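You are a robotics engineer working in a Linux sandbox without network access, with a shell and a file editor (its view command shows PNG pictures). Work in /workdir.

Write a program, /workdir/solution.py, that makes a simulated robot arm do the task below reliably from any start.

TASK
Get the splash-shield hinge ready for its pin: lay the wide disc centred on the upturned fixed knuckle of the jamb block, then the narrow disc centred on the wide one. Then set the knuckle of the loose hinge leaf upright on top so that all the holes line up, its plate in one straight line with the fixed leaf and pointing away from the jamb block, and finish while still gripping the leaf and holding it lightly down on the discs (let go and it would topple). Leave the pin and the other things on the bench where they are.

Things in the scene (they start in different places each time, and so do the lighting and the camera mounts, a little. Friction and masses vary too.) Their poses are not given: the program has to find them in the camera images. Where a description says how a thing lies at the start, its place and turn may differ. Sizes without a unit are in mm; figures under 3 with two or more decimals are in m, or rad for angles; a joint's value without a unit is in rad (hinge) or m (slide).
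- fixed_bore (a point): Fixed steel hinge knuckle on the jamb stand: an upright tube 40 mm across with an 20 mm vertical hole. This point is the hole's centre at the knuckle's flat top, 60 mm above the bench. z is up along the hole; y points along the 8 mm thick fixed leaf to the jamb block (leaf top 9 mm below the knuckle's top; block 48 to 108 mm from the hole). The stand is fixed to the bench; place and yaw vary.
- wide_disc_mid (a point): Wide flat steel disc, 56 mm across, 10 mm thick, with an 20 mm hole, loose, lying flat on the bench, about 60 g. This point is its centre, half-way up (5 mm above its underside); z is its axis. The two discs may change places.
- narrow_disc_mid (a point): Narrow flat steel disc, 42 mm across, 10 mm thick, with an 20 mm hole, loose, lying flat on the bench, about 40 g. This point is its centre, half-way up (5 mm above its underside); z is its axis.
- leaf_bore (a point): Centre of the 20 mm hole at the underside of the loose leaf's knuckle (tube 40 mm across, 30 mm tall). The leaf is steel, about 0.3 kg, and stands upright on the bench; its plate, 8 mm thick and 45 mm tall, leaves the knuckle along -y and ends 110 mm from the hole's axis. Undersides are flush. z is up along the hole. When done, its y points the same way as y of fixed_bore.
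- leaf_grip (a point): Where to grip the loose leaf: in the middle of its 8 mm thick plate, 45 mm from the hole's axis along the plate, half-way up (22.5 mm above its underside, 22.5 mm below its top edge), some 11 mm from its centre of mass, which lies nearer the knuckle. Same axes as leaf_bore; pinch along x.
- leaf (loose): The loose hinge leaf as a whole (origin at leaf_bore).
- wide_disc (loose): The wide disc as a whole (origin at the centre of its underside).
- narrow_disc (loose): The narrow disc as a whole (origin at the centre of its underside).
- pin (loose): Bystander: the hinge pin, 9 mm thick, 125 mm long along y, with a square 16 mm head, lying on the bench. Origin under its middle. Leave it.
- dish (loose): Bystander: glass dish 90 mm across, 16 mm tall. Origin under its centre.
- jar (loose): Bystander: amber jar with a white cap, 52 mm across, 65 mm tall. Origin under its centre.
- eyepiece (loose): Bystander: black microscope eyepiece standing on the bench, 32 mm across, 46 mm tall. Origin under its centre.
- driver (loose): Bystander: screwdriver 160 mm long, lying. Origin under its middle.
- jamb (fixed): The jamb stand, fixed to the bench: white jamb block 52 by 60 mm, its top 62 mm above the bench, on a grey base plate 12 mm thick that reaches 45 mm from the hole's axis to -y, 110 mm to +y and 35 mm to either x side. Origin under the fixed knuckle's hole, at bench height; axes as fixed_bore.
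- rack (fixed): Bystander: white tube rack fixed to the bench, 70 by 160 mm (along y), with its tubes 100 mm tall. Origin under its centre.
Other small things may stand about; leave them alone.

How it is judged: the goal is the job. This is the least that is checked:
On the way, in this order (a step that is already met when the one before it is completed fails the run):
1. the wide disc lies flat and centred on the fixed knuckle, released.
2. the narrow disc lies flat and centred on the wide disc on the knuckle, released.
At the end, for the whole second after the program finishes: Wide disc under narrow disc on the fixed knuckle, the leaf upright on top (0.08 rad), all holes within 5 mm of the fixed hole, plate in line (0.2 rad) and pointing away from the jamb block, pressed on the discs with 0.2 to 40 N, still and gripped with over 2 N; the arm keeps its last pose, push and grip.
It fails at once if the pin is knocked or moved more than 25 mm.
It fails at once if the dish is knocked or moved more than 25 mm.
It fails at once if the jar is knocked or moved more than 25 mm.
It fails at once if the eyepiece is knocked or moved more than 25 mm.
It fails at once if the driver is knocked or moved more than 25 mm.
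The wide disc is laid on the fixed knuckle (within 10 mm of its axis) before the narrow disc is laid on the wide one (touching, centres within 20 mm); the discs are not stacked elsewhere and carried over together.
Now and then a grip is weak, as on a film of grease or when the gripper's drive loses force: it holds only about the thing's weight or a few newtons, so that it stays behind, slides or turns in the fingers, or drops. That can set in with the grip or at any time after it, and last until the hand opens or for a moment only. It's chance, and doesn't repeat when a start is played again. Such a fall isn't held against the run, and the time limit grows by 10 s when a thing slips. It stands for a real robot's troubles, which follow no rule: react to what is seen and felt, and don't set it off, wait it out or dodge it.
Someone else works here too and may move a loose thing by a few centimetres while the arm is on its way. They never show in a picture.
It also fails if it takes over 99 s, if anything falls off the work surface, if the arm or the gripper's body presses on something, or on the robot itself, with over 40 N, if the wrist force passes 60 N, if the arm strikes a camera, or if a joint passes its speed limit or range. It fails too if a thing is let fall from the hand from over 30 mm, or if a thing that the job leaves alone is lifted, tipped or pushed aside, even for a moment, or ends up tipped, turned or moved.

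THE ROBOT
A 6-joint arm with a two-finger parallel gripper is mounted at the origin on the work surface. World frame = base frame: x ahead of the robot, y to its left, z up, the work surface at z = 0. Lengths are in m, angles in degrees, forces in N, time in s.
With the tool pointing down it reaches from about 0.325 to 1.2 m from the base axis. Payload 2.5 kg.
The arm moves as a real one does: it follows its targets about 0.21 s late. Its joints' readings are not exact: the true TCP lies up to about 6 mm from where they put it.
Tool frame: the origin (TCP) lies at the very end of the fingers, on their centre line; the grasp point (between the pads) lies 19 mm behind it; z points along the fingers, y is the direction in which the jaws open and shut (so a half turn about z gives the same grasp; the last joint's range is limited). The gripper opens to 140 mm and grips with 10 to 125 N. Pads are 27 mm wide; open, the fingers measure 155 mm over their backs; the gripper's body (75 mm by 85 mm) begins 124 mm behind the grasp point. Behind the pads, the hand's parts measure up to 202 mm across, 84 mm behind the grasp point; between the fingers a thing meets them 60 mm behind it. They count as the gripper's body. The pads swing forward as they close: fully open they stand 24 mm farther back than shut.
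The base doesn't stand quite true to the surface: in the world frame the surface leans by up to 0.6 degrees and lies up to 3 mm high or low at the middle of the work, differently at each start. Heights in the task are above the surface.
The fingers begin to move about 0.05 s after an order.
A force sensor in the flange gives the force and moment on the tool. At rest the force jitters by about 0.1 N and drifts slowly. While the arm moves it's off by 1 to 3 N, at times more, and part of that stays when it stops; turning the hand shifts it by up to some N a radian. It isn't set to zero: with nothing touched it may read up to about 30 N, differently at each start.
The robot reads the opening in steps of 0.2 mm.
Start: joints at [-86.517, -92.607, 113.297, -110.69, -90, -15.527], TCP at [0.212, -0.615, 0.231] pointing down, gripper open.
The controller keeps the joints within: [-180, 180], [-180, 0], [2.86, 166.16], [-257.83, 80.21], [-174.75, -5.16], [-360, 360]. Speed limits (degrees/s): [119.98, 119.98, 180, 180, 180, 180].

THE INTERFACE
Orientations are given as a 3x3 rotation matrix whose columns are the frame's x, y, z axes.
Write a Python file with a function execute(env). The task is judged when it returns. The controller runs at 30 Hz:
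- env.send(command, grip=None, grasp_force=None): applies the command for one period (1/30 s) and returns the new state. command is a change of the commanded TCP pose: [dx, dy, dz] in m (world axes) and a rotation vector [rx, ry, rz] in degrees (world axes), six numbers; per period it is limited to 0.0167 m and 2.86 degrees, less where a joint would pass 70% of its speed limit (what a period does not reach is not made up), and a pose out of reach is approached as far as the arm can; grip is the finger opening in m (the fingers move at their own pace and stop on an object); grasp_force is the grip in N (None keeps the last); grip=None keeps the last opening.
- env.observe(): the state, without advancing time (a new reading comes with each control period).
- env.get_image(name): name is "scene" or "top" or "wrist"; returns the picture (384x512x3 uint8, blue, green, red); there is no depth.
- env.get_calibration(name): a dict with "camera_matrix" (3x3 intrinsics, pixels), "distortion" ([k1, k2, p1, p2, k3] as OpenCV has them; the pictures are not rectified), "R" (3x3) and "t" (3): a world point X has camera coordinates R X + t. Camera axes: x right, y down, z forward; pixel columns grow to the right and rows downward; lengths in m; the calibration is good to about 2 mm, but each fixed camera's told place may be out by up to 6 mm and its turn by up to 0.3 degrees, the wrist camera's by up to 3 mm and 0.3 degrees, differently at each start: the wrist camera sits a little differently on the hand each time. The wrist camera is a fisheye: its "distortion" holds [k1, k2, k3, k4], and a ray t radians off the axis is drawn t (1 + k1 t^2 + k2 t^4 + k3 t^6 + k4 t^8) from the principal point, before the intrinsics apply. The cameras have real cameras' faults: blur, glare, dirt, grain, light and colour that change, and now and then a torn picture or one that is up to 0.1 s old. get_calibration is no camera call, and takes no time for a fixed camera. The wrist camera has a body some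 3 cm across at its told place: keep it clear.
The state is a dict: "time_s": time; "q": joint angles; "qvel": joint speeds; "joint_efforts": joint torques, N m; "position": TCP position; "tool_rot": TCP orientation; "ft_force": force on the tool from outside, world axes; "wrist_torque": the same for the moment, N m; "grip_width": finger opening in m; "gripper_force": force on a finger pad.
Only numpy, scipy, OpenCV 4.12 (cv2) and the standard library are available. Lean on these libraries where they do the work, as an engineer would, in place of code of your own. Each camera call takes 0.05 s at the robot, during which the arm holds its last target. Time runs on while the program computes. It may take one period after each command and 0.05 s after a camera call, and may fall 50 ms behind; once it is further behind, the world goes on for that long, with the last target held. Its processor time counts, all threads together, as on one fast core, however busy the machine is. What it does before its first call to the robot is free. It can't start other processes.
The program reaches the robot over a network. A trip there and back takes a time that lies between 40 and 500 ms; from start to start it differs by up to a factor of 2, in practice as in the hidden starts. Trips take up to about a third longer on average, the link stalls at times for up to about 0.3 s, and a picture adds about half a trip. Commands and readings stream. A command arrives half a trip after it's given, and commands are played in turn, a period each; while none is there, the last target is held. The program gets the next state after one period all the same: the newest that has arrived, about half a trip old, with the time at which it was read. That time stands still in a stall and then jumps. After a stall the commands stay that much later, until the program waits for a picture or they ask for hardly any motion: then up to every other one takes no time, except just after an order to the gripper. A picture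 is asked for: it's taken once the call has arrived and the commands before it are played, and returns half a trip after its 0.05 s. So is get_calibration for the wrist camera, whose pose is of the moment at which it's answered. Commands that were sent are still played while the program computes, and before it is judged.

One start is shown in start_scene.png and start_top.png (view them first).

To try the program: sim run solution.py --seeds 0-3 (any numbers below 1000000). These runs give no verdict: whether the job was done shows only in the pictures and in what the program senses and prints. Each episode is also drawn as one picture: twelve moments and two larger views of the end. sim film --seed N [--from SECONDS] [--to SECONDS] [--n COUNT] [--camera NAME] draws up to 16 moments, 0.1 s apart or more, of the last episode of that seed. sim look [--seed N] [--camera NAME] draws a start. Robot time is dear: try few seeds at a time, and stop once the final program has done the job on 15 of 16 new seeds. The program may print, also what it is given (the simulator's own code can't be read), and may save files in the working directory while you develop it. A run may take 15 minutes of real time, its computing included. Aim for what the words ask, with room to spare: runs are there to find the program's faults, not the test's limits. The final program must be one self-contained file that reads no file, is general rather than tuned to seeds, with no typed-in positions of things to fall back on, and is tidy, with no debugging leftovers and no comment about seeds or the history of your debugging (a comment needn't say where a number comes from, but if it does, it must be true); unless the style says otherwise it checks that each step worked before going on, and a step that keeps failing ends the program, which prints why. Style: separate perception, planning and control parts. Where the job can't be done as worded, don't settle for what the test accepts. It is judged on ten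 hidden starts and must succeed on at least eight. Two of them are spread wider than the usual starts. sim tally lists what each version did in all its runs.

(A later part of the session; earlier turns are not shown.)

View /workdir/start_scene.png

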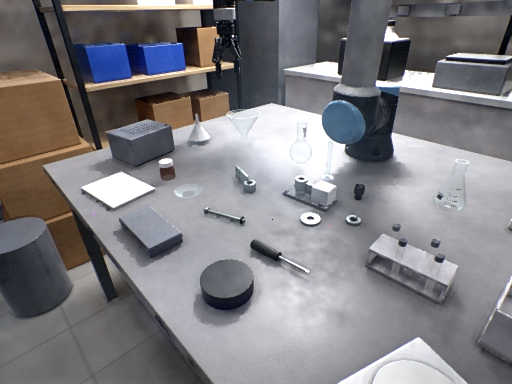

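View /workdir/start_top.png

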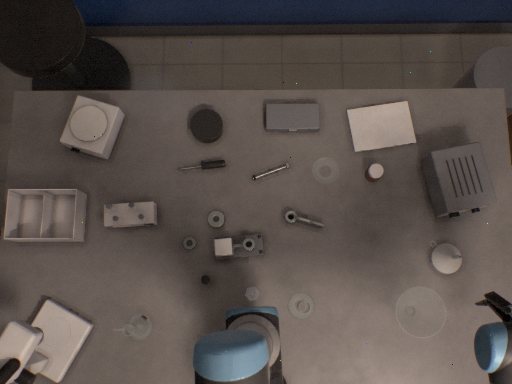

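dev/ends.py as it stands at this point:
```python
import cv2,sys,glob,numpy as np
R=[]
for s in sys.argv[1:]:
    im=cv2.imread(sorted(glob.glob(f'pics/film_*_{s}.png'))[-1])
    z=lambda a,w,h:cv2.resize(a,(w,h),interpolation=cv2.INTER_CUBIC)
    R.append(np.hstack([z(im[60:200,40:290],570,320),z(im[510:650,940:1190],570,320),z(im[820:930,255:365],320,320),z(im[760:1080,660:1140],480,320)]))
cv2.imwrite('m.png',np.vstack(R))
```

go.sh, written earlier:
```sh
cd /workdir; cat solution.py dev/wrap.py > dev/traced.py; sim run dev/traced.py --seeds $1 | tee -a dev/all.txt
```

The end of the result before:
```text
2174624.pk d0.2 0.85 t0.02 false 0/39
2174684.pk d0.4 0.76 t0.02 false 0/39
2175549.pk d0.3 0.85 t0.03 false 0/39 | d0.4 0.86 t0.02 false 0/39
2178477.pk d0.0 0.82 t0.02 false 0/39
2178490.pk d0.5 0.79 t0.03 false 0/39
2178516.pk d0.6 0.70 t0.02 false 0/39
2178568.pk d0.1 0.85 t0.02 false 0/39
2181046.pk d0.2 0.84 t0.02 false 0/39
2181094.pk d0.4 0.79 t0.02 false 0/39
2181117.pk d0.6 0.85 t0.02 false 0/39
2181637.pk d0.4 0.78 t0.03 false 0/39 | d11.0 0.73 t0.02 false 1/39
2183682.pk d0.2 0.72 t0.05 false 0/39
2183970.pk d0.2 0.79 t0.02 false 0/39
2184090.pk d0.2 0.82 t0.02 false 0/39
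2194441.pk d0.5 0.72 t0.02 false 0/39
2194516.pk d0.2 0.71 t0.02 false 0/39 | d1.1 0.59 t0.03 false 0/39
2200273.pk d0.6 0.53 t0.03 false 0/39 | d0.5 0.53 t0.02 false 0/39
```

```bash
cd /workdir && sim run solution.py --seeds 200 | grep -v "drawn\|printed:"; sim run solution.py --seeds 300-302 | grep -v "drawn\|printed:"; python3 dev/ends.py 200 300 301 302
```

View /workdir/m.png

```text
seed 200: ran (60.92 s, 0.57 s of it while the program computed)
  peaks (forces smoothed over 0.04 s; joint_speed as a share of its limit): {'wrist_N': 14.92, 'joint_speed': 0.48}
    Done at 59 s. Discs off the axis, as seen (mm): wide 0.8, narrow 0.4. Pressing with 5.6 N, gripping with 79 N.
1 run
seed 300: ran (60.88 s, 0.37 s of it while the program computed)
  peaks (forces smoothed over 0.04 s; joint_speed as a share of its limit): {'wrist_N': 15.63, 'joint_speed': 0.4}; upsets: ['wide_disc was moved 15 mm at 3.9 s']
    Done at 59 s. Discs off the axis, as seen (mm): wide 1.0, narrow 0.3. Pressing with 5.3 N, gripping with 80 N.
seed 301: ran (83.66 s, 0.48 s of it while the program computed)
  peaks (forces smoothed over 0.04 s; joint_speed as a share of its limit): {'wrist_N': 18.18, 'joint_speed': 0.49}; upsets: ['wide_disc was moved 23 mm at 4.1 s']
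    61.4 s, leaf part: it met the discs too high up, so it has turned in the fingers
    Done at 82 s. Discs off the axis, as seen (mm): wide 0.7, narrow 0.5. Pressing with 5.3 N, gripping with 79 N.
seed 302: ran (75.39 s, 0.56 s of it while the program computed)
  peaks (forces smoothed over 0.04 s; joint_speed as a share of its limit): {'wrist_N': 22.12, 'joint_speed': 0.58}; upsets: ['wide_disc was moved 35 mm at 3.9 s']
    37.5 s, narrow part: the part slipped out of the fingers
    Done at 74 s. Discs off the axis, as seen (mm): wide 1.2, narrow 0.5. Pressing with 7.5 N, gripping with 79 N.
3 run
```

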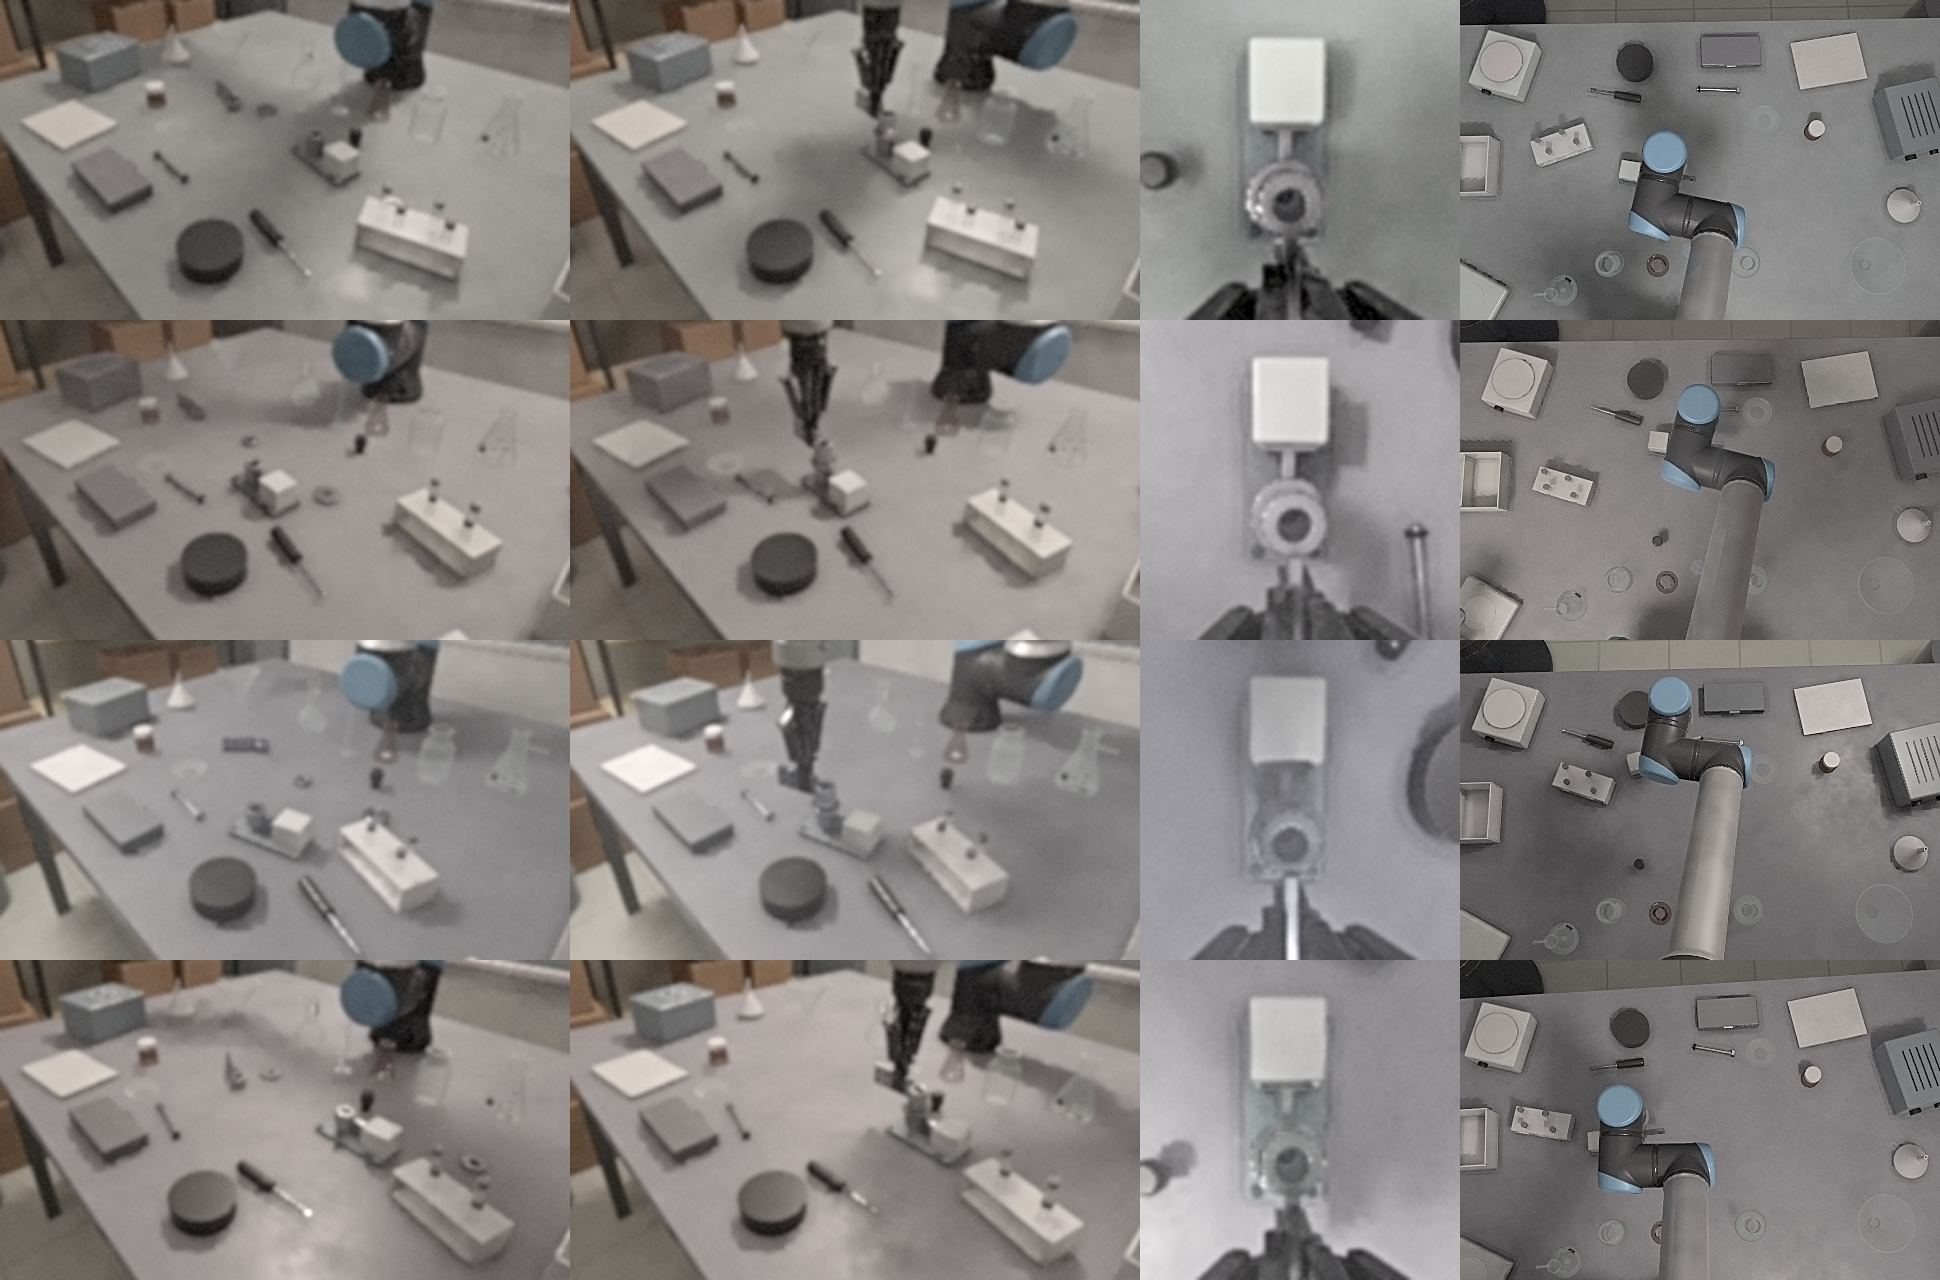

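```bash
cd /workdir && sim run solution.py --seeds 303-306 | grep -v "drawn\|printed:"; python3 dev/ends.py 303 304 305 306
```

View /workdir/m.png

```text
seed 303: ran (68.3 s, 0.51 s of it while the program computed)
  peaks (forces smoothed over 0.04 s; joint_speed as a share of its limit): {'wrist_N': 22.16, 'joint_speed': 0.61}
    Done at 66 s. Discs off the axis, as seen (mm): wide 1.2, narrow 0.8. Pressing with 6.6 N, gripping with 80 N.
seed 304: ran (62.02 s, 1.55 s of it while the program computed)
  peaks (forces smoothed over 0.04 s; joint_speed as a share of its limit): {'wrist_N': 20.57, 'joint_speed': 0.39}
    Done at 60 s. Discs off the axis, as seen (mm): wide 0.9, narrow 1.3. Pressing with 7.3 N, gripping with 80 N.
seed 305: ran (69.47 s, 0.56 s of it while the program computed)
  peaks (forces smoothed over 0.04 s; joint_speed as a share of its limit): {'wrist_N': 20.22, 'joint_speed': 0.34}; upsets: ['wide_disc was moved 32 mm at 4.0 s']
    Done at 68 s. Discs off the axis, as seen (mm): wide 1.0, narrow 0.8. Pressing with 6.6 N, gripping with 80 N.
seed 306: ran (61.23 s, 0.57 s of it while the program computed)
  peaks (forces smoothed over 0.04 s; joint_speed as a share of its limit): {'wrist_N': 16.55, 'joint_speed': 0.3}; upsets: ['wide_disc was moved 31 mm at 4.4 s']
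    Done at 60 s. Discs off the axis, as seen (mm): wide 0.8, narrow 0.4. Pressing with 6.1 N, gripping with 80 N.
4 run
```

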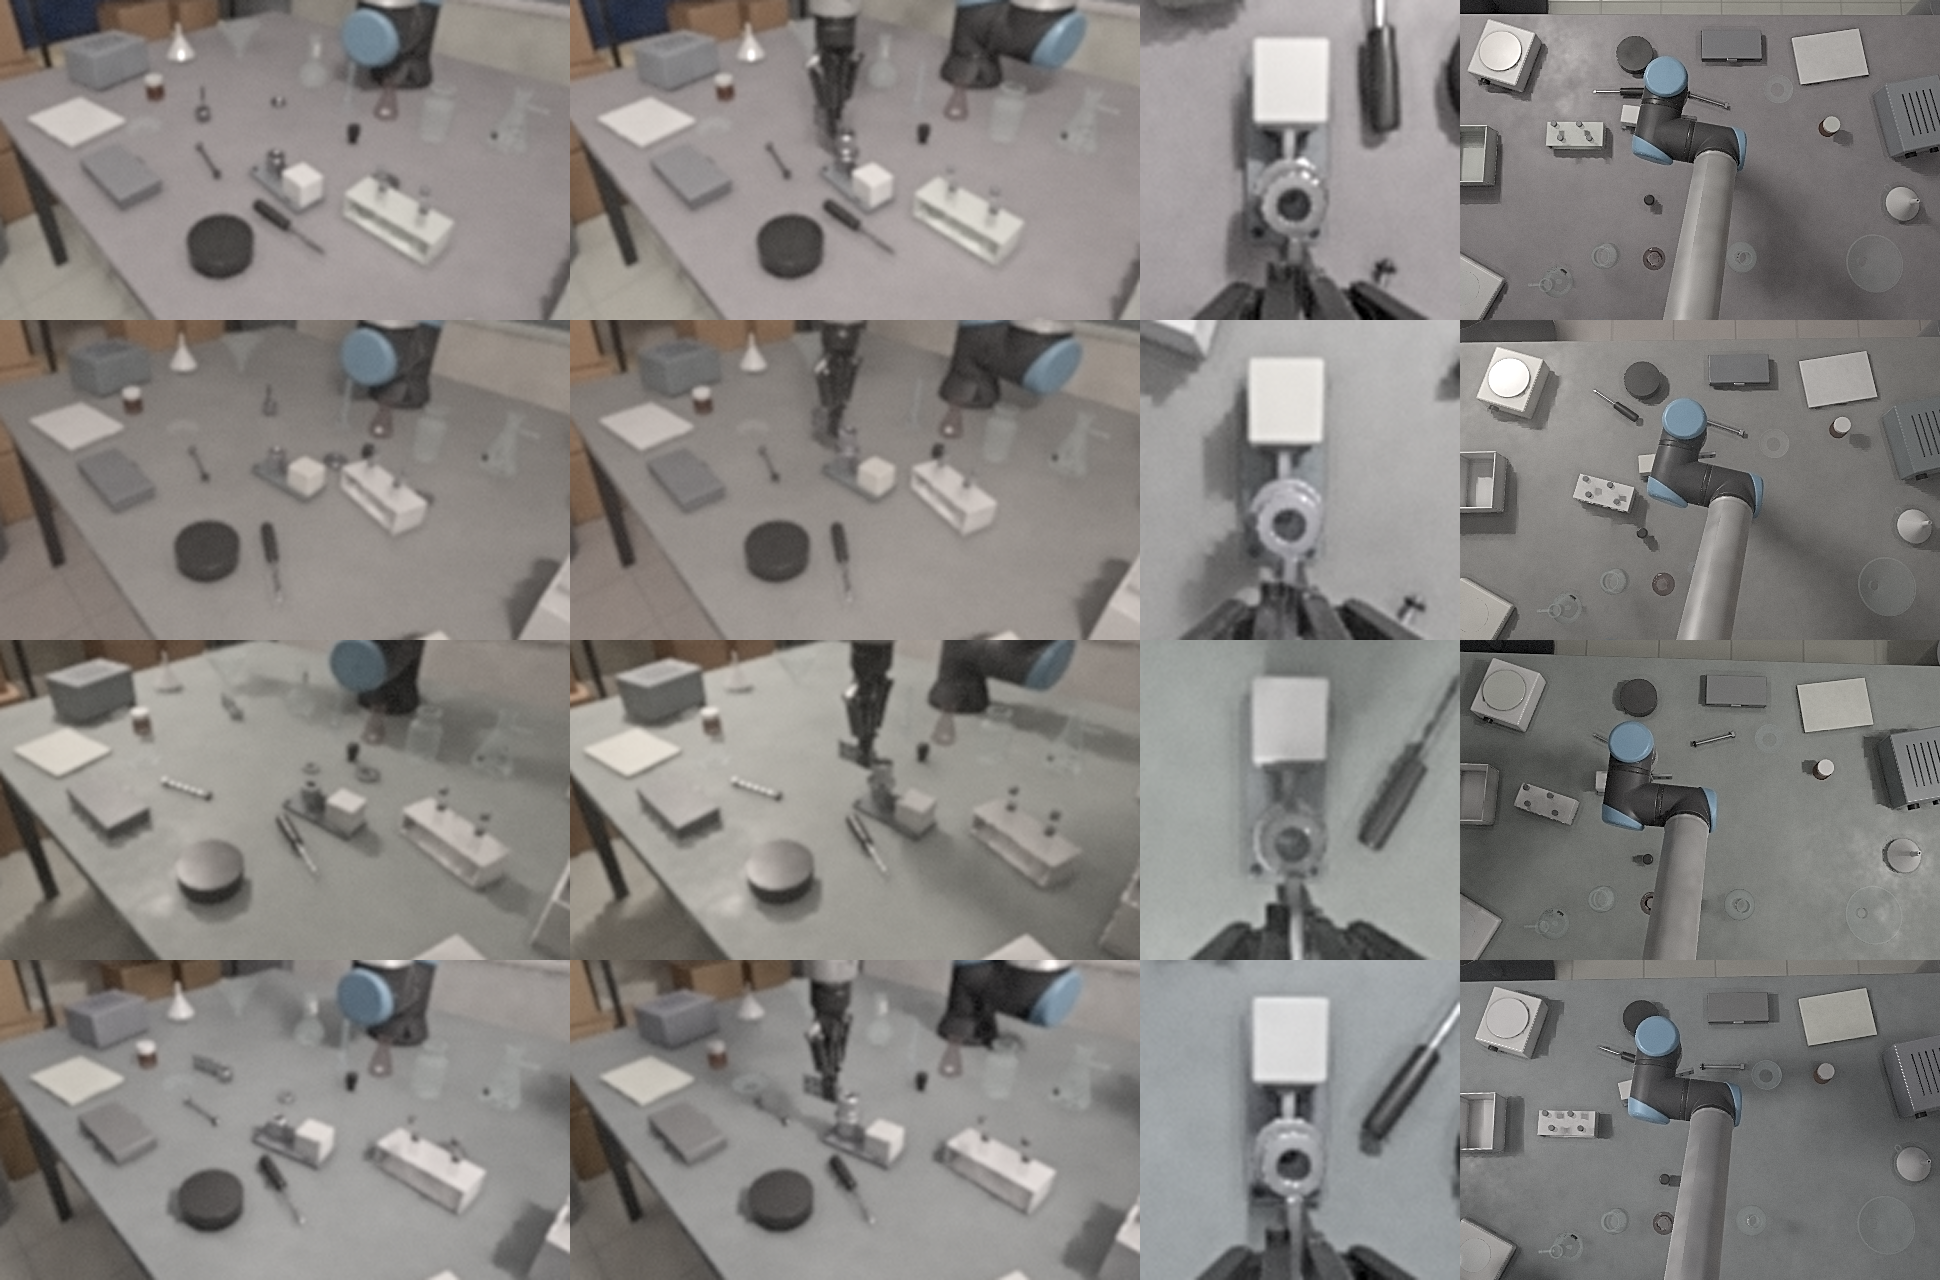

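```bash
cd /workdir && sim run solution.py --seeds 307-310 | grep -v "drawn\|printed:"; python3 dev/ends.py 307 308 309 310
```

View /workdir/m.png

```text
seed 307: ran (63.33 s, 0.49 s of it while the program computed)
  peaks (forces smoothed over 0.04 s; joint_speed as a share of its limit): {'wrist_N': 18.68, 'joint_speed': 0.37}
    Done at 62 s. Discs off the axis, as seen (mm): wide 0.8, narrow 0.1. Pressing with 5.4 N, gripping with 80 N.
seed 308: ran (88.84 s, 0.42 s of it while the program computed)
  peaks (forces smoothed over 0.04 s; joint_speed as a share of its limit): {'wrist_N': 16.68, 'joint_speed': 0.45}; upsets: ['wide_disc was moved 21 mm at 2.7 s']
    65.7 s, leaf part: it met the discs too high up, so it has turned in the fingers
    Done at 87 s. Discs off the axis, as seen (mm): wide 1.2, narrow 1.4. Pressing with 6.9 N, gripping with 79 N.
seed 309: ran (67.63 s, 0.48 s of it while the program computed)
  peaks (forces smoothed over 0.04 s; joint_speed as a share of its limit): {'wrist_N': 22.25, 'joint_speed': 0.44}
    Done at 66 s. Discs off the axis, as seen (mm): wide 0.3, narrow 0.5. Pressing with 7.1 N, gripping with 79 N.
seed 310: ran (70.35 s, 0.57 s of it while the program computed)
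  peaks (forces smoothed over 0.04 s; joint_speed as a share of its limit): {'wrist_N': 24.13, 'joint_speed': 0.5}
    Done at 69 s. Discs off the axis, as seen (mm): wide 0.3, narrow 0.1. Pressing with 6.2 N, gripping with 80 N.
4 run
```

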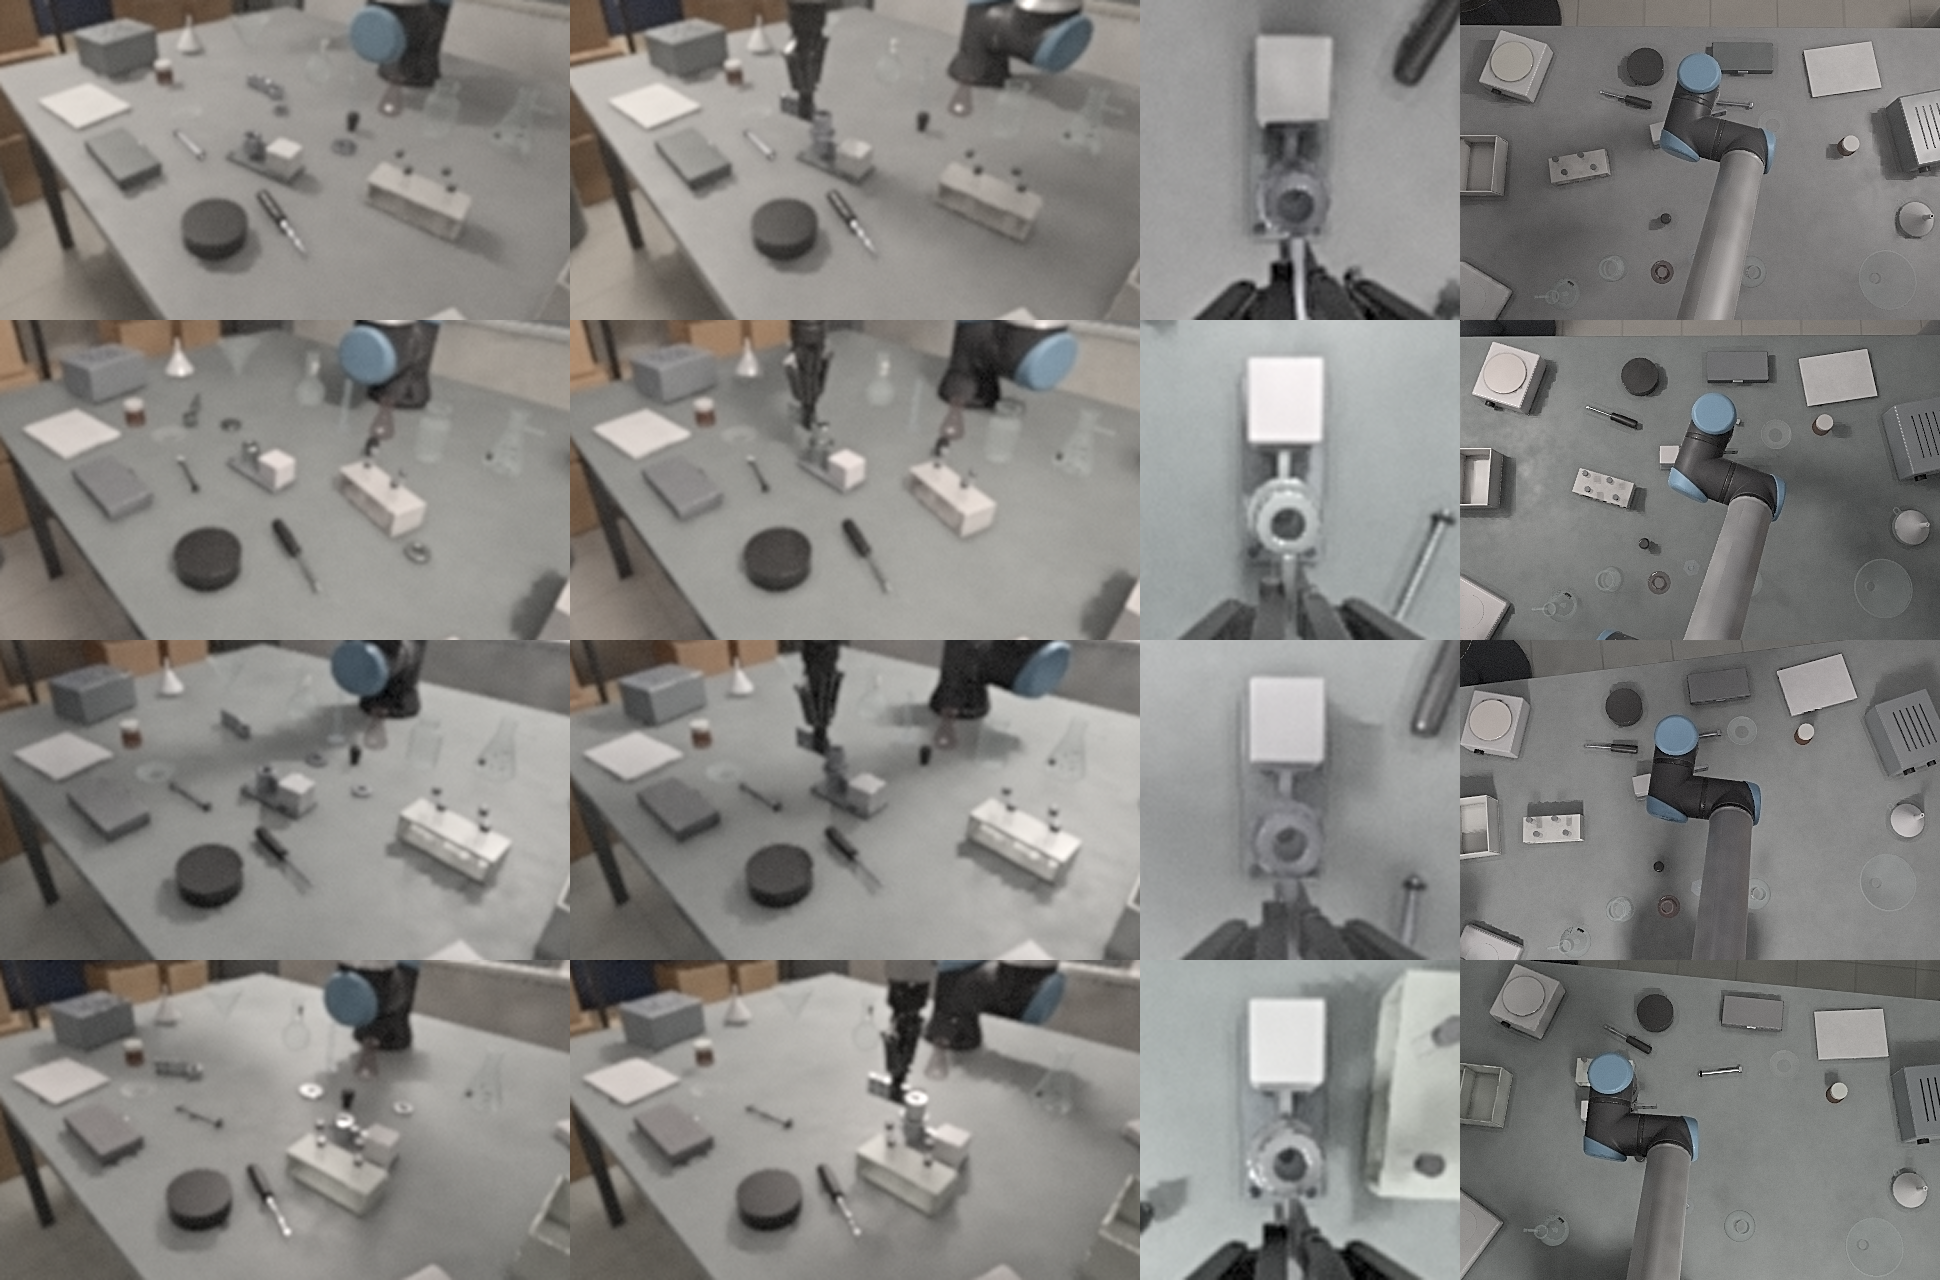

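```bash
cd /workdir && sim film --seed 308 --from 55 --to 70 --n 16 --camera wrist; sim film --seed 301 --from 51 --to 66 --n 16 --camera wrist
```

```text
picture: /workdir/pics/part_2_308.png
picture: /workdir/pics/part_3_301.png
```

View /workdir/pics/part_2_308.png

View /workdir/pics/part_3_301.png

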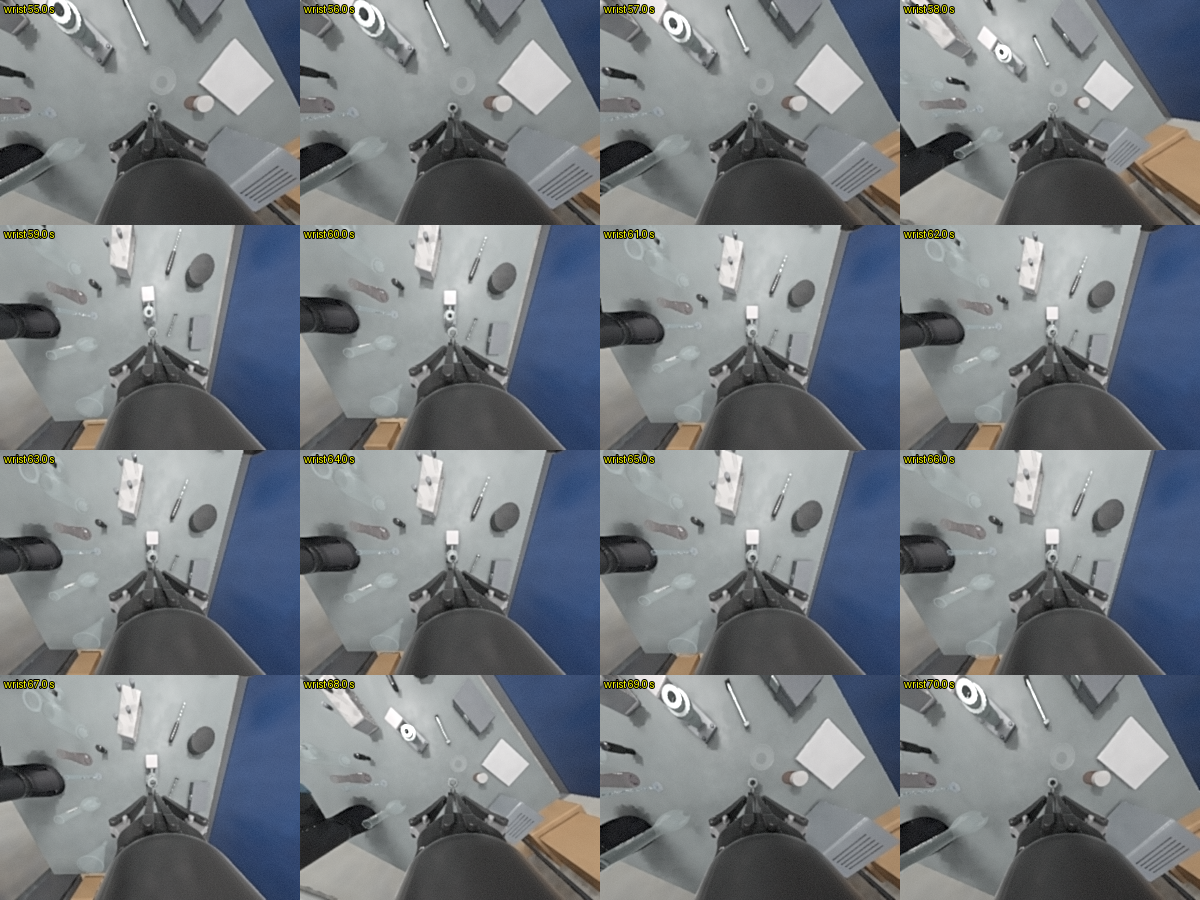

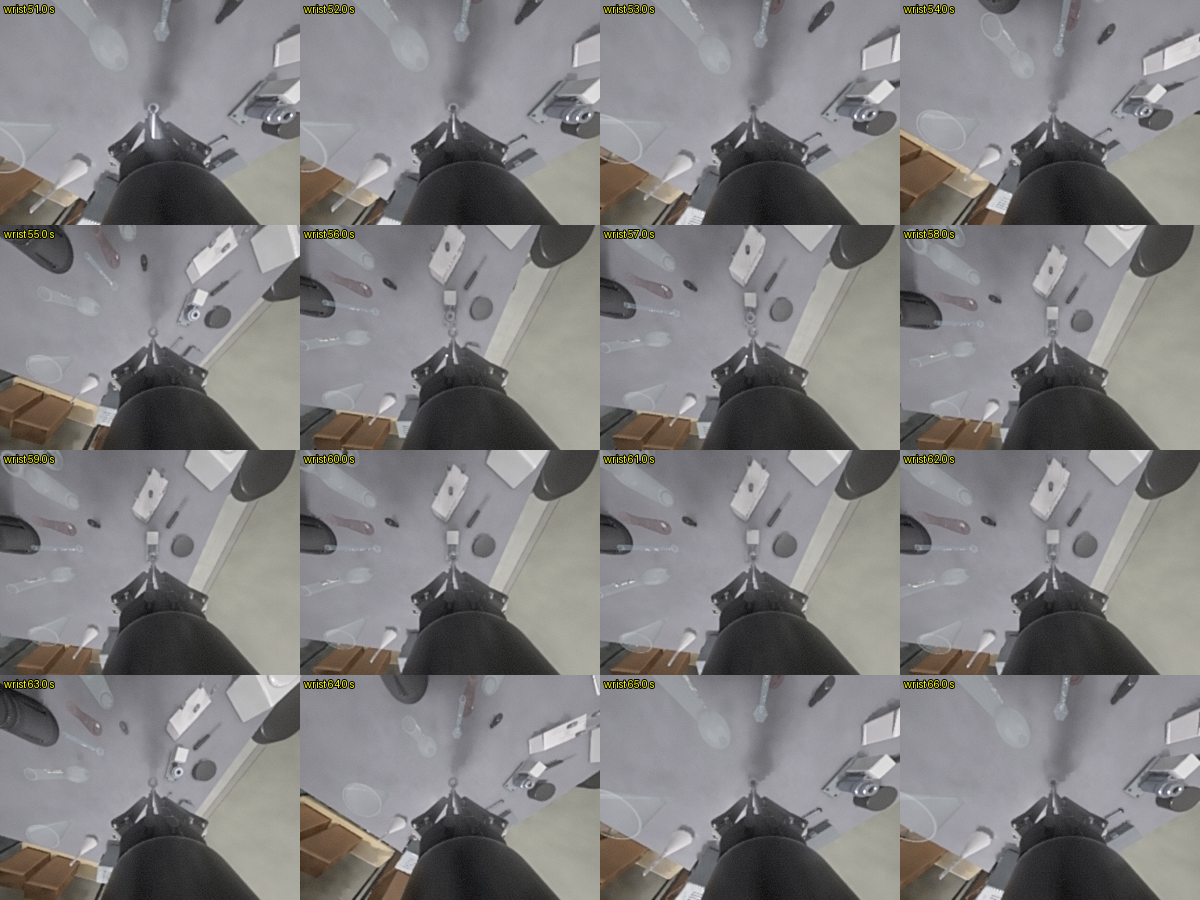

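```bash
cd /workdir && sh dev/go.sh 308 | grep -v "drawn\|printed:\|fit\|rim"; python3 - <<'EOF'
import pickle,glob,sys
sys.path.insert(0,'dev')
for f in sorted(glob.glob('dev/d/run_*.pk'))[2:]:
    try: L=pickle.load(open(f,'rb'))
    except Exception as e: print(f,e); continue
    print(f[-10:],' | '.join(e[1][:7]+' '+e[4] for e in L if e[0]=='t' and e[1] in('touch',)))
EOF
```

```text
seed 308: ran (70.69 s, 0.42 s of it while the program computed)
  peaks (forces smoothed over 0.04 s; joint_speed as a share of its limit): {'wrist_N': 16.45, 'joint_speed': 0.45}; upsets: ['wide_disc was moved 21 mm at 2.6 s']
    0.1-0.1 find_parts 0.0000 -> wide:M([519.7 -186.6 0.0 0.0d] 0.94) narrow:M([580.9 382.3 0.0 0.0d] 0.97) leaf:M([596.1 -263.6 0.0 -47.0d] 0.94) jamb:M([613.6 -0.4 0.0 -0.5d] 0.92)
    5.0-5.0 find_part_near 0.0750 -> (wide M([525.4 -198.7 0.0 0.0d] 0.93))
    5.0-5.0 choose_grasp_yaw 0.0740 1.5621 -> 1.5621
    7.2-7.2 find_part_near 0.0750 -> (wide M([525.1 -198.3 0.0 0.0d] 0.91))
    7.8-13.3 touch -0.0005 -0.0277 0.0046 -> -0.0086
    7.8-13.3 touch_bench 0.0740 0.0046 0.0000 -> -0.0035
    16.8-16.8 find_part_near 0.0350 -> (jamb M([609.1 6.1 -2.5 0.2d] 0.91))
    16.8-16.8 measure_hold wide -> ([-0.5  1.6] -0.0006 None)
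    18.1-21.7 touch 0.0594 0.0468 0.0004 -> 0.0565
    24.4-24.4 inspect_stack  -> None
    26.8-26.8 find_part_near 0.0750 -> (narrow M([573.2 387.2 -1.3 0.0d] 0.94))
    26.8-26.8 choose_grasp_yaw 0.0600 1.5739 -> 1.3644
    29.2-29.2 find_part_near 0.0750 -> (narrow M([574.8 387.7 -1.3 0.0d] 0.89))
    29.7-35.5 touch 0.0012 -0.0291 0.0039 -> -0.0069
    29.7-35.5 touch_bench 0.0600 0.0039 0.0000 -> -0.0038
    39.8-39.8 inspect_stack  -> None
    39.8-39.8 measure_hold narrow -> ([-1.1  1.6] 0.0008 None)
    41.0-43.5 touch 0.0686 0.0614 0.0004 -> 0.0675
    46.2-46.2 inspect_stack  -> None
    48.3-48.3 find_part_near 0.0750 -> (leaf M([596.6 -257.0 -3.2 -47.1d] 0.94))
    50.4-50.4 confirm_leaf  -> M([596.2 -257.8 -3.2 -47.1d] 0.88)
    51.4-53.3 touch -0.0020 -0.0173 0.0045 -> -0.0034
    51.4-53.3 touch_bench 0.0260 0.0045 -> -0.0032
    55.5-55.5 measure_hold leaf -> ([44.7  2.4] 0.0043 0.0104)
    57.2-57.2 measure_hold leaf -> ([44.8  2.5] 0.0043 0.0115)
    60.2-60.2 measure_hold leaf -> ([45.1  2.5] 0.0043 0.0086)
    60.2-60.2 inspect_stack  -> None
    61.8-66.5 touch 0.0854 0.0789 -0.0003 -> 0.0809
    66.5-67.0 press 0.8223 7.0000 0.0799 -> 6.3344
    67.4-67.4 measure_hold leaf -> ([44.8  2.3] 0.0043 0.0107)
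    Done at 67 s. Discs off the axis, as seen (mm): wide 1.2, narrow 1.4. Pressing with 6.3 N, gripping with 80 N.
    END 67.0 [7.2, 6.9, 6.8, 6.9] 79.54197406768799 0.005704
    log dev/d/run_2211158.pk
1 run
2174624.pk touch -0.0019 | touch 0.0614 | touch -0.0025 | touch 0.0722 | touch -0.0003 | touch 0.0854
2174684.pk touch -0.0058 | touch 0.0584 | touch -0.0059 | touch 0.0695 | touch -0.0042 | touch 0.0824
2175549.pk touch -0.0061 | touch 0.0574 | touch -0.0042 | touch 0.0685 | touch -0.0017 | touch 0.0906 | touch -0.0018 | touch -0.0018 | touch 0.0816
2178477.pk touch -0.0045 | touch 0.0601 | touch -0.0018 | touch 0.0714 | touch 0.0004 | touch 0.0845
2178490.pk touch -0.0093 | touch 0.0562 | touch -0.0090 | touch 0.0674 | touch -0.0058 | touch 0.0804
2178516.pk touch -0.0086 | touch 0.0583 | touch -0.0022 | touch 0.0690 | touch -0.0041 | touch 0.0817
2178568.pk touch -0.0033 | touch 0.0606 | touch -0.0016 | touch 0.0717 | touch 0.0014 | touch 0.0847
2181046.pk touch -0.0079 | touch 0.0581 | touch -0.0048 | touch 0.0692 | touch -0.0044 | touch 0.0822
2181094.pk touch -0.0082 | touch 0.0577 | touch -0.0040 | touch 0.0691 | touch 0.0005 | touch 0.0823
2181117.pk touch -0.0072 | touch 0.0565 | touch -0.0056 | touch 0.0675 | touch -0.0015 | touch 0.0809
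2181637.pk touch -0.0049 | touch 0.0612 | touch -0.0024 | touch 0.0710 | touch 0.0004 | touch 0.0348 | touch 0.0004 | touch 0.0842
2183682.pk touch -0.0042 | touch -0.0041 | touch 0.0610 | touch -0.0035 | touch 0.0720 | touch -0.0023 | touch 0.0848
2183970.pk touch -0.0068 | touch 0.0579 | touch -0.0048 | touch 0.0665 | touch -0.0019
2184090.pk touch -0.0028 | touch 0.0598 | touch -0.0025 | touch 0.0710 | touch 0.0719 | touch -0.0008 | touch 0.0839
2194441.pk touch -0.0100 | touch 0.0541 | touch -0.0095 | touch 0.0653 | touch -0.0041 | touch 0.0788
2194516.pk touch -0.0079 | touch 0.0562 | touch -0.0056 | touch 0.0676 | touch -0.0025 | touch 0.0807
2200273.pk touch -0.0070 | touch 0.0582 | touch -0.0044 | touch 0.0691
2211158.pk touch -0.0086 | touch 0.0565 | touch -0.0069 | touch 0.0675 | touch -0.0034 | touch 0.0809
```

```bash
cd /workdir && python3 - <<'EOF'
import pickle,glob,numpy as np
allr=[]
for f in sorted(glob.glob('dev/d/run_*.pk'))[2:]:
    L=pickle.load(open(f,'rb'))
    S=[e[4] for e in L if e[0]=='s']; t=np.array([s['time_s'] for s in S]); F=np.array([s['ft_force'][2] for s in S]); z=np.array([s['position'][2] for s in S])
    o=[]
    for e in L:
        if e[0]=='t' and e[1]=='touch' and e[4]!='None':
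            c=float(e[4]); i=np.where((t>e[2]+.8)&(t<=e[3])&(z>c+.0006))[0]
            if len(i)==0: continue
            r=[F[k]-np.median(F[k-15:k-5]) for k in i]; k=i[np.argmax(r)]
            o.append('%s %.1f@%.1f'%('L' if c>.076 else '-',max(r),(z[k]-c)*1e3)); allr.append(max(r))
    print(f[-10:],' | '.join(o))
print(np.sort(allr)[-8:])
EOF
```

```text
2174624.pk - 0.8@7.9 | - 1.0@5.9 | - 0.7@3.8 | - 0.2@2.4 | - 0.3@4.0 | L 1.3@6.1
2174684.pk - 1.1@10.2 | - 0.5@1.7 | - 0.8@4.5 | - 0.7@0.7 | - 0.7@1.9 | L 0.7@7.2
2175549.pk - 1.1@5.9 | - 0.5@6.5 | - 0.4@3.8 | - 0.6@3.4 | - 1.0@3.9 | - 0.8@2.7 | - 0.4@0.9 | L 0.6@4.4
2178477.pk - 0.9@4.3 | - 1.3@2.9 | - 0.5@3.1 | - 0.4@2.0 | - 0.6@0.7 | L 1.6@5.9
2178490.pk - 0.7@3.3 | - 0.9@5.5 | - 0.8@3.9 | - 0.4@0.8 | - 0.9@2.9 | L 1.3@4.6
2178516.pk - 1.0@0.7 | - 0.7@2.1 | - 0.8@3.4 | - 0.8@1.7 | - 0.4@3.4 | L 0.7@4.2
2178568.pk - 0.8@9.4 | - 0.6@2.8 | - 0.4@4.1 | - 0.3@3.7 | - 0.8@2.8 | L 1.0@0.8
2181046.pk - 1.0@5.5 | - 0.4@1.2 | - 0.9@3.5 | - 0.5@1.9 | - 0.8@5.2 | L 0.6@1.4
2181094.pk - 1.1@7.3 | - 0.6@6.5 | - 1.0@5.2 | - 0.7@5.4 | - 0.7@3.3 | L 0.9@3.3
2181117.pk - 0.7@3.1 | - 0.8@6.6 | - 0.5@1.2 | - 0.9@5.6 | - 0.6@3.6 | L 1.0@4.2
2181637.pk - 0.8@2.4 | - 0.7@3.8 | - 0.9@5.0 | - 0.9@2.2 | - 0.7@1.0 | - 1.2@12.0 | - 0.3@2.0 | L 0.8@5.7
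2183682.pk - 1.1@9.9 | - 0.7@2.1 | - 0.9@2.4 | - 0.8@2.2 | - 1.0@0.7 | - 0.7@3.5 | L 0.7@5.8
2183970.pk - 0.8@1.4 | - 1.0@1.6 | - 0.8@3.8 | - 1.9@1.8 | - 0.7@1.2
2184090.pk - 1.4@5.2 | - 0.8@6.7 | - 0.7@6.2 | - 1.1@4.1 | - 0.8@3.4 | - 0.9@1.1 | L 0.8@1.3
2194441.pk - 1.0@12.8 | - 0.9@10.0 | - 1.1@9.5 | - 0.8@4.5 | - 0.3@0.8 | L 1.1@25.2
2194516.pk - 0.7@1.5 | - 0.7@1.2 | - 1.1@1.4 | - 0.8@4.0 | - 0.8@3.3 | L 1.5@9.5
2200273.pk - 0.9@10.0 | - 0.8@1.4 | - 1.0@9.7 | - 0.9@1.3
2211158.pk - 0.8@4.3 | - 0.8@6.4 | - 1.1@3.4 | - 1.0@2.1 | - 0.5@2.6 | L 1.1@24.5
[1.17781479 1.29110127 1.30926722 1.32691192 1.38338464 1.45791438
 1.63951109 1.88028127]
```

```bash
cd /workdir && sim run solution.py --seeds 311-314 | grep -v "drawn\|printed:"; python3 dev/ends.py 311 312 313 314
```

View /workdir/m.png

```text
seed 311: ran (58.77 s, 0.34 s of it while the program computed)
  peaks (forces smoothed over 0.04 s; joint_speed as a share of its limit): {'wrist_N': 18.93, 'joint_speed': 0.37}
    Done at 57 s. Discs off the axis, as seen (mm): wide 0.1, narrow 0.2. Pressing with 6.8 N, gripping with 79 N.
seed 312: ran (68.63 s, 0.39 s of it while the program computed)
  peaks (forces smoothed over 0.04 s; joint_speed as a share of its limit): {'wrist_N': 19.77, 'joint_speed': 0.5}; upsets: ['wide_disc was moved 31 mm at 4.7 s']
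    Done at 67 s. Discs off the axis, as seen (mm): wide 0.8, narrow 0.5. Pressing with 5.5 N, gripping with 79 N.
seed 313: ran (64.43 s, 0.28 s of it while the program computed)
  peaks (forces smoothed over 0.04 s; joint_speed as a share of its limit): {'wrist_N': 15.89, 'joint_speed': 0.36}; upsets: ['wide_disc was moved 16 mm at 4.0 s']
    Done at 63 s. Discs off the axis, as seen (mm): wide 2.8, narrow 1.1. Pressing with 7.2 N, gripping with 79 N.
seed 314: ran (65.47 s, 0.36 s of it while the program computed)
  peaks (forces smoothed over 0.04 s; joint_speed as a share of its limit): {'wrist_N': 20.24, 'joint_speed': 0.46}; upsets: ['wide_disc was moved 18 mm at 4.0 s']
    Done at 64 s. Discs off the axis, as seen (mm): wide 0.9, narrow 2.5. Pressing with 6.4 N, gripping with 79 N.
4 run
```

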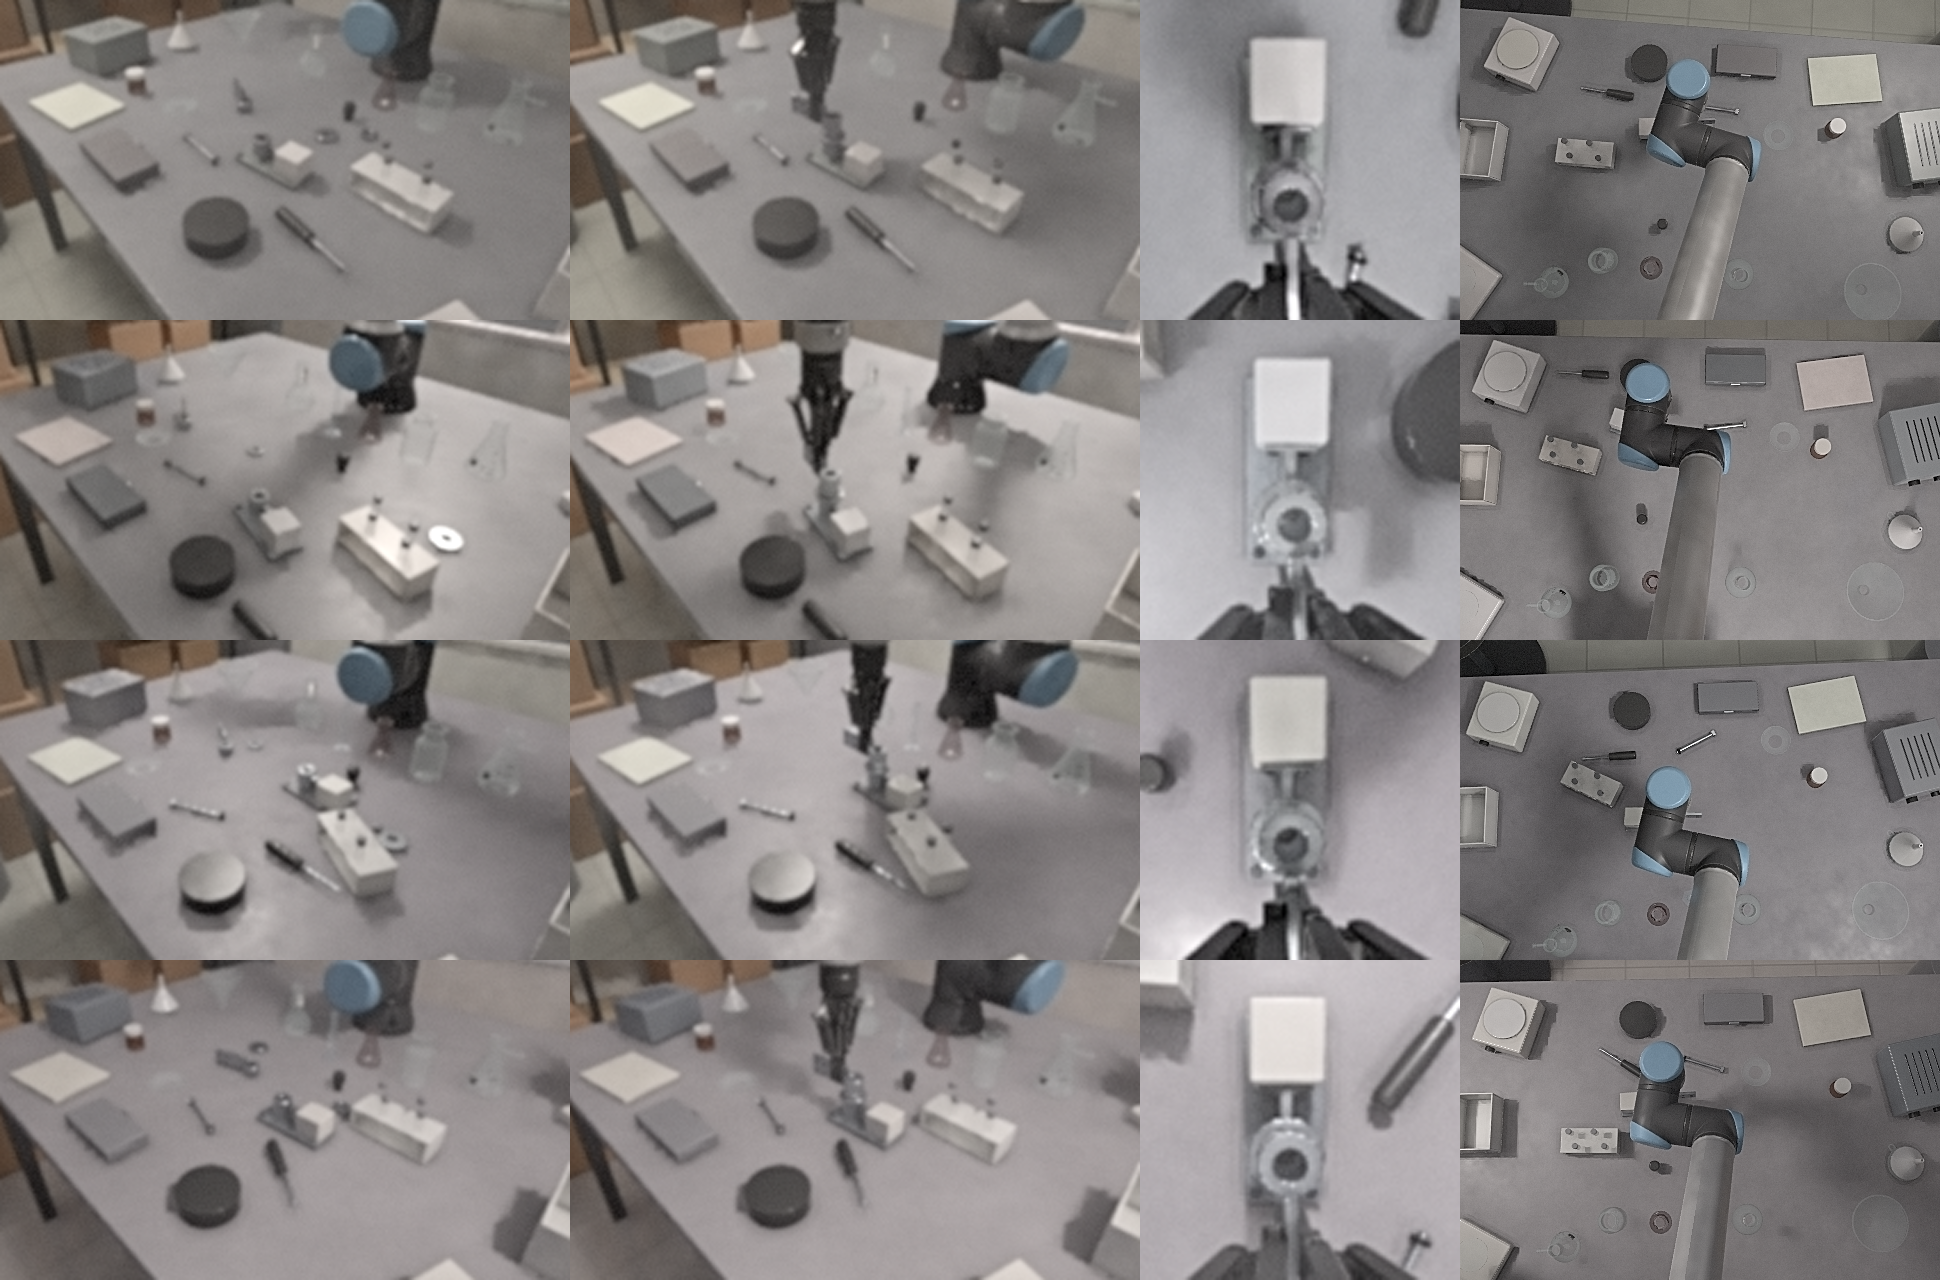

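```bash
cd /workdir && grep -n -i "seed\|debug\|todo\|pickle\|imwrite\|open(" solution.py; grep -n "print(" solution.py; python3 -m pyflakes solution.py 2>&1 | head; python3 - <<'EOF'
import re,ast
s=open('solution.py').read(); t=ast.parse(s)
names={n.name for n in ast.walk(t) if isinstance(n,(ast.FunctionDef,ast.ClassDef))}|{x.id for n in ast.walk(t) if isinstance(n,ast.Assign) for x in n.targets if isinstance(x,ast.Name)}
print('unused:',[n for n in names if len(re.findall(r'\b'+n+r'\b',s))<2])
EOF
sim tally
```

```text
713:    def open(self, opening):
928:            self.arm.open(width + 14 * MM)
944:        self.arm.open(opening)
788:                print(f"{self.arm.time:.1f} s, {name} part: {setback}")
961:                print(f"While putting it back: {setback}")
1185:        print(f"Done at {self.arm.time:.0f} s. Discs off the axis, as seen (mm): {offsets}. "
1193:        print(f"Gave up: {setback}")
unused: ['execute']
versions 1-3: 3 runs
version 4, dev/traced.py: 3 runs, on seeds 0-2; peak wrist force 29 N, highest fall 3 mm, largest shift of a thing to be left alone 0 mm
version 5, dev/traced.py: 4 runs, on seeds 3-6; peak wrist force 23 N, highest fall 0 mm, largest shift of a thing to be left alone 0 mm
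version 6, dev/traced.py: 4 runs, on seeds 9,12,19,36; peak wrist force 21 N, highest fall 0 mm, largest shift of a thing to be left alone 0 mm
version 7, dev/inj7.py: 1 runs, on seeds 7; peak wrist force 19 N, highest fall 99 mm, largest shift of a thing to be left alone 0 mm
version 8, dev/inj8.py: 1 runs, on seeds 8; peak wrist force 19 N, highest fall 80 mm, largest shift of a thing to be left alone 0 mm
version 9, dev/inj10.py: 1 runs, on seeds 10; peak wrist force 18 N, highest fall 0 mm, largest shift of a thing to be left alone 0 mm
version 10, solution.py: 16 runs, on seeds 100-115; peak wrist force 24 N, highest fall 0 mm, largest shift of a thing to be left alone 0 mm
version 11, dev/traced.py: 2 runs, on seeds 112,115; peak wrist force 26 N, highest fall 0 mm, largest shift of a thing to be left alone 0 mm
version 12, solution.py: 4 runs, on seeds 200-203; peak wrist force 25 N, highest fall 16 mm, largest shift of a thing to be left alone 0 mm
version 13, dev/traced.py: 1 runs, on seeds 200; peak wrist force 19 N, highest fall 0 mm, largest shift of a thing to be left alone 0 mm
version 14, solution.py as it stands: 16 runs, on seeds 200,300-314; peak wrist force 24 N, highest fall 0 mm, largest shift of a thing to be left alone 0 mm
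version 15, dev/traced.py: 1 runs, on seeds 308; peak wrist force 16 N, highest fall 0 mm, largest shift of a thing to be left alone 0 mm
```

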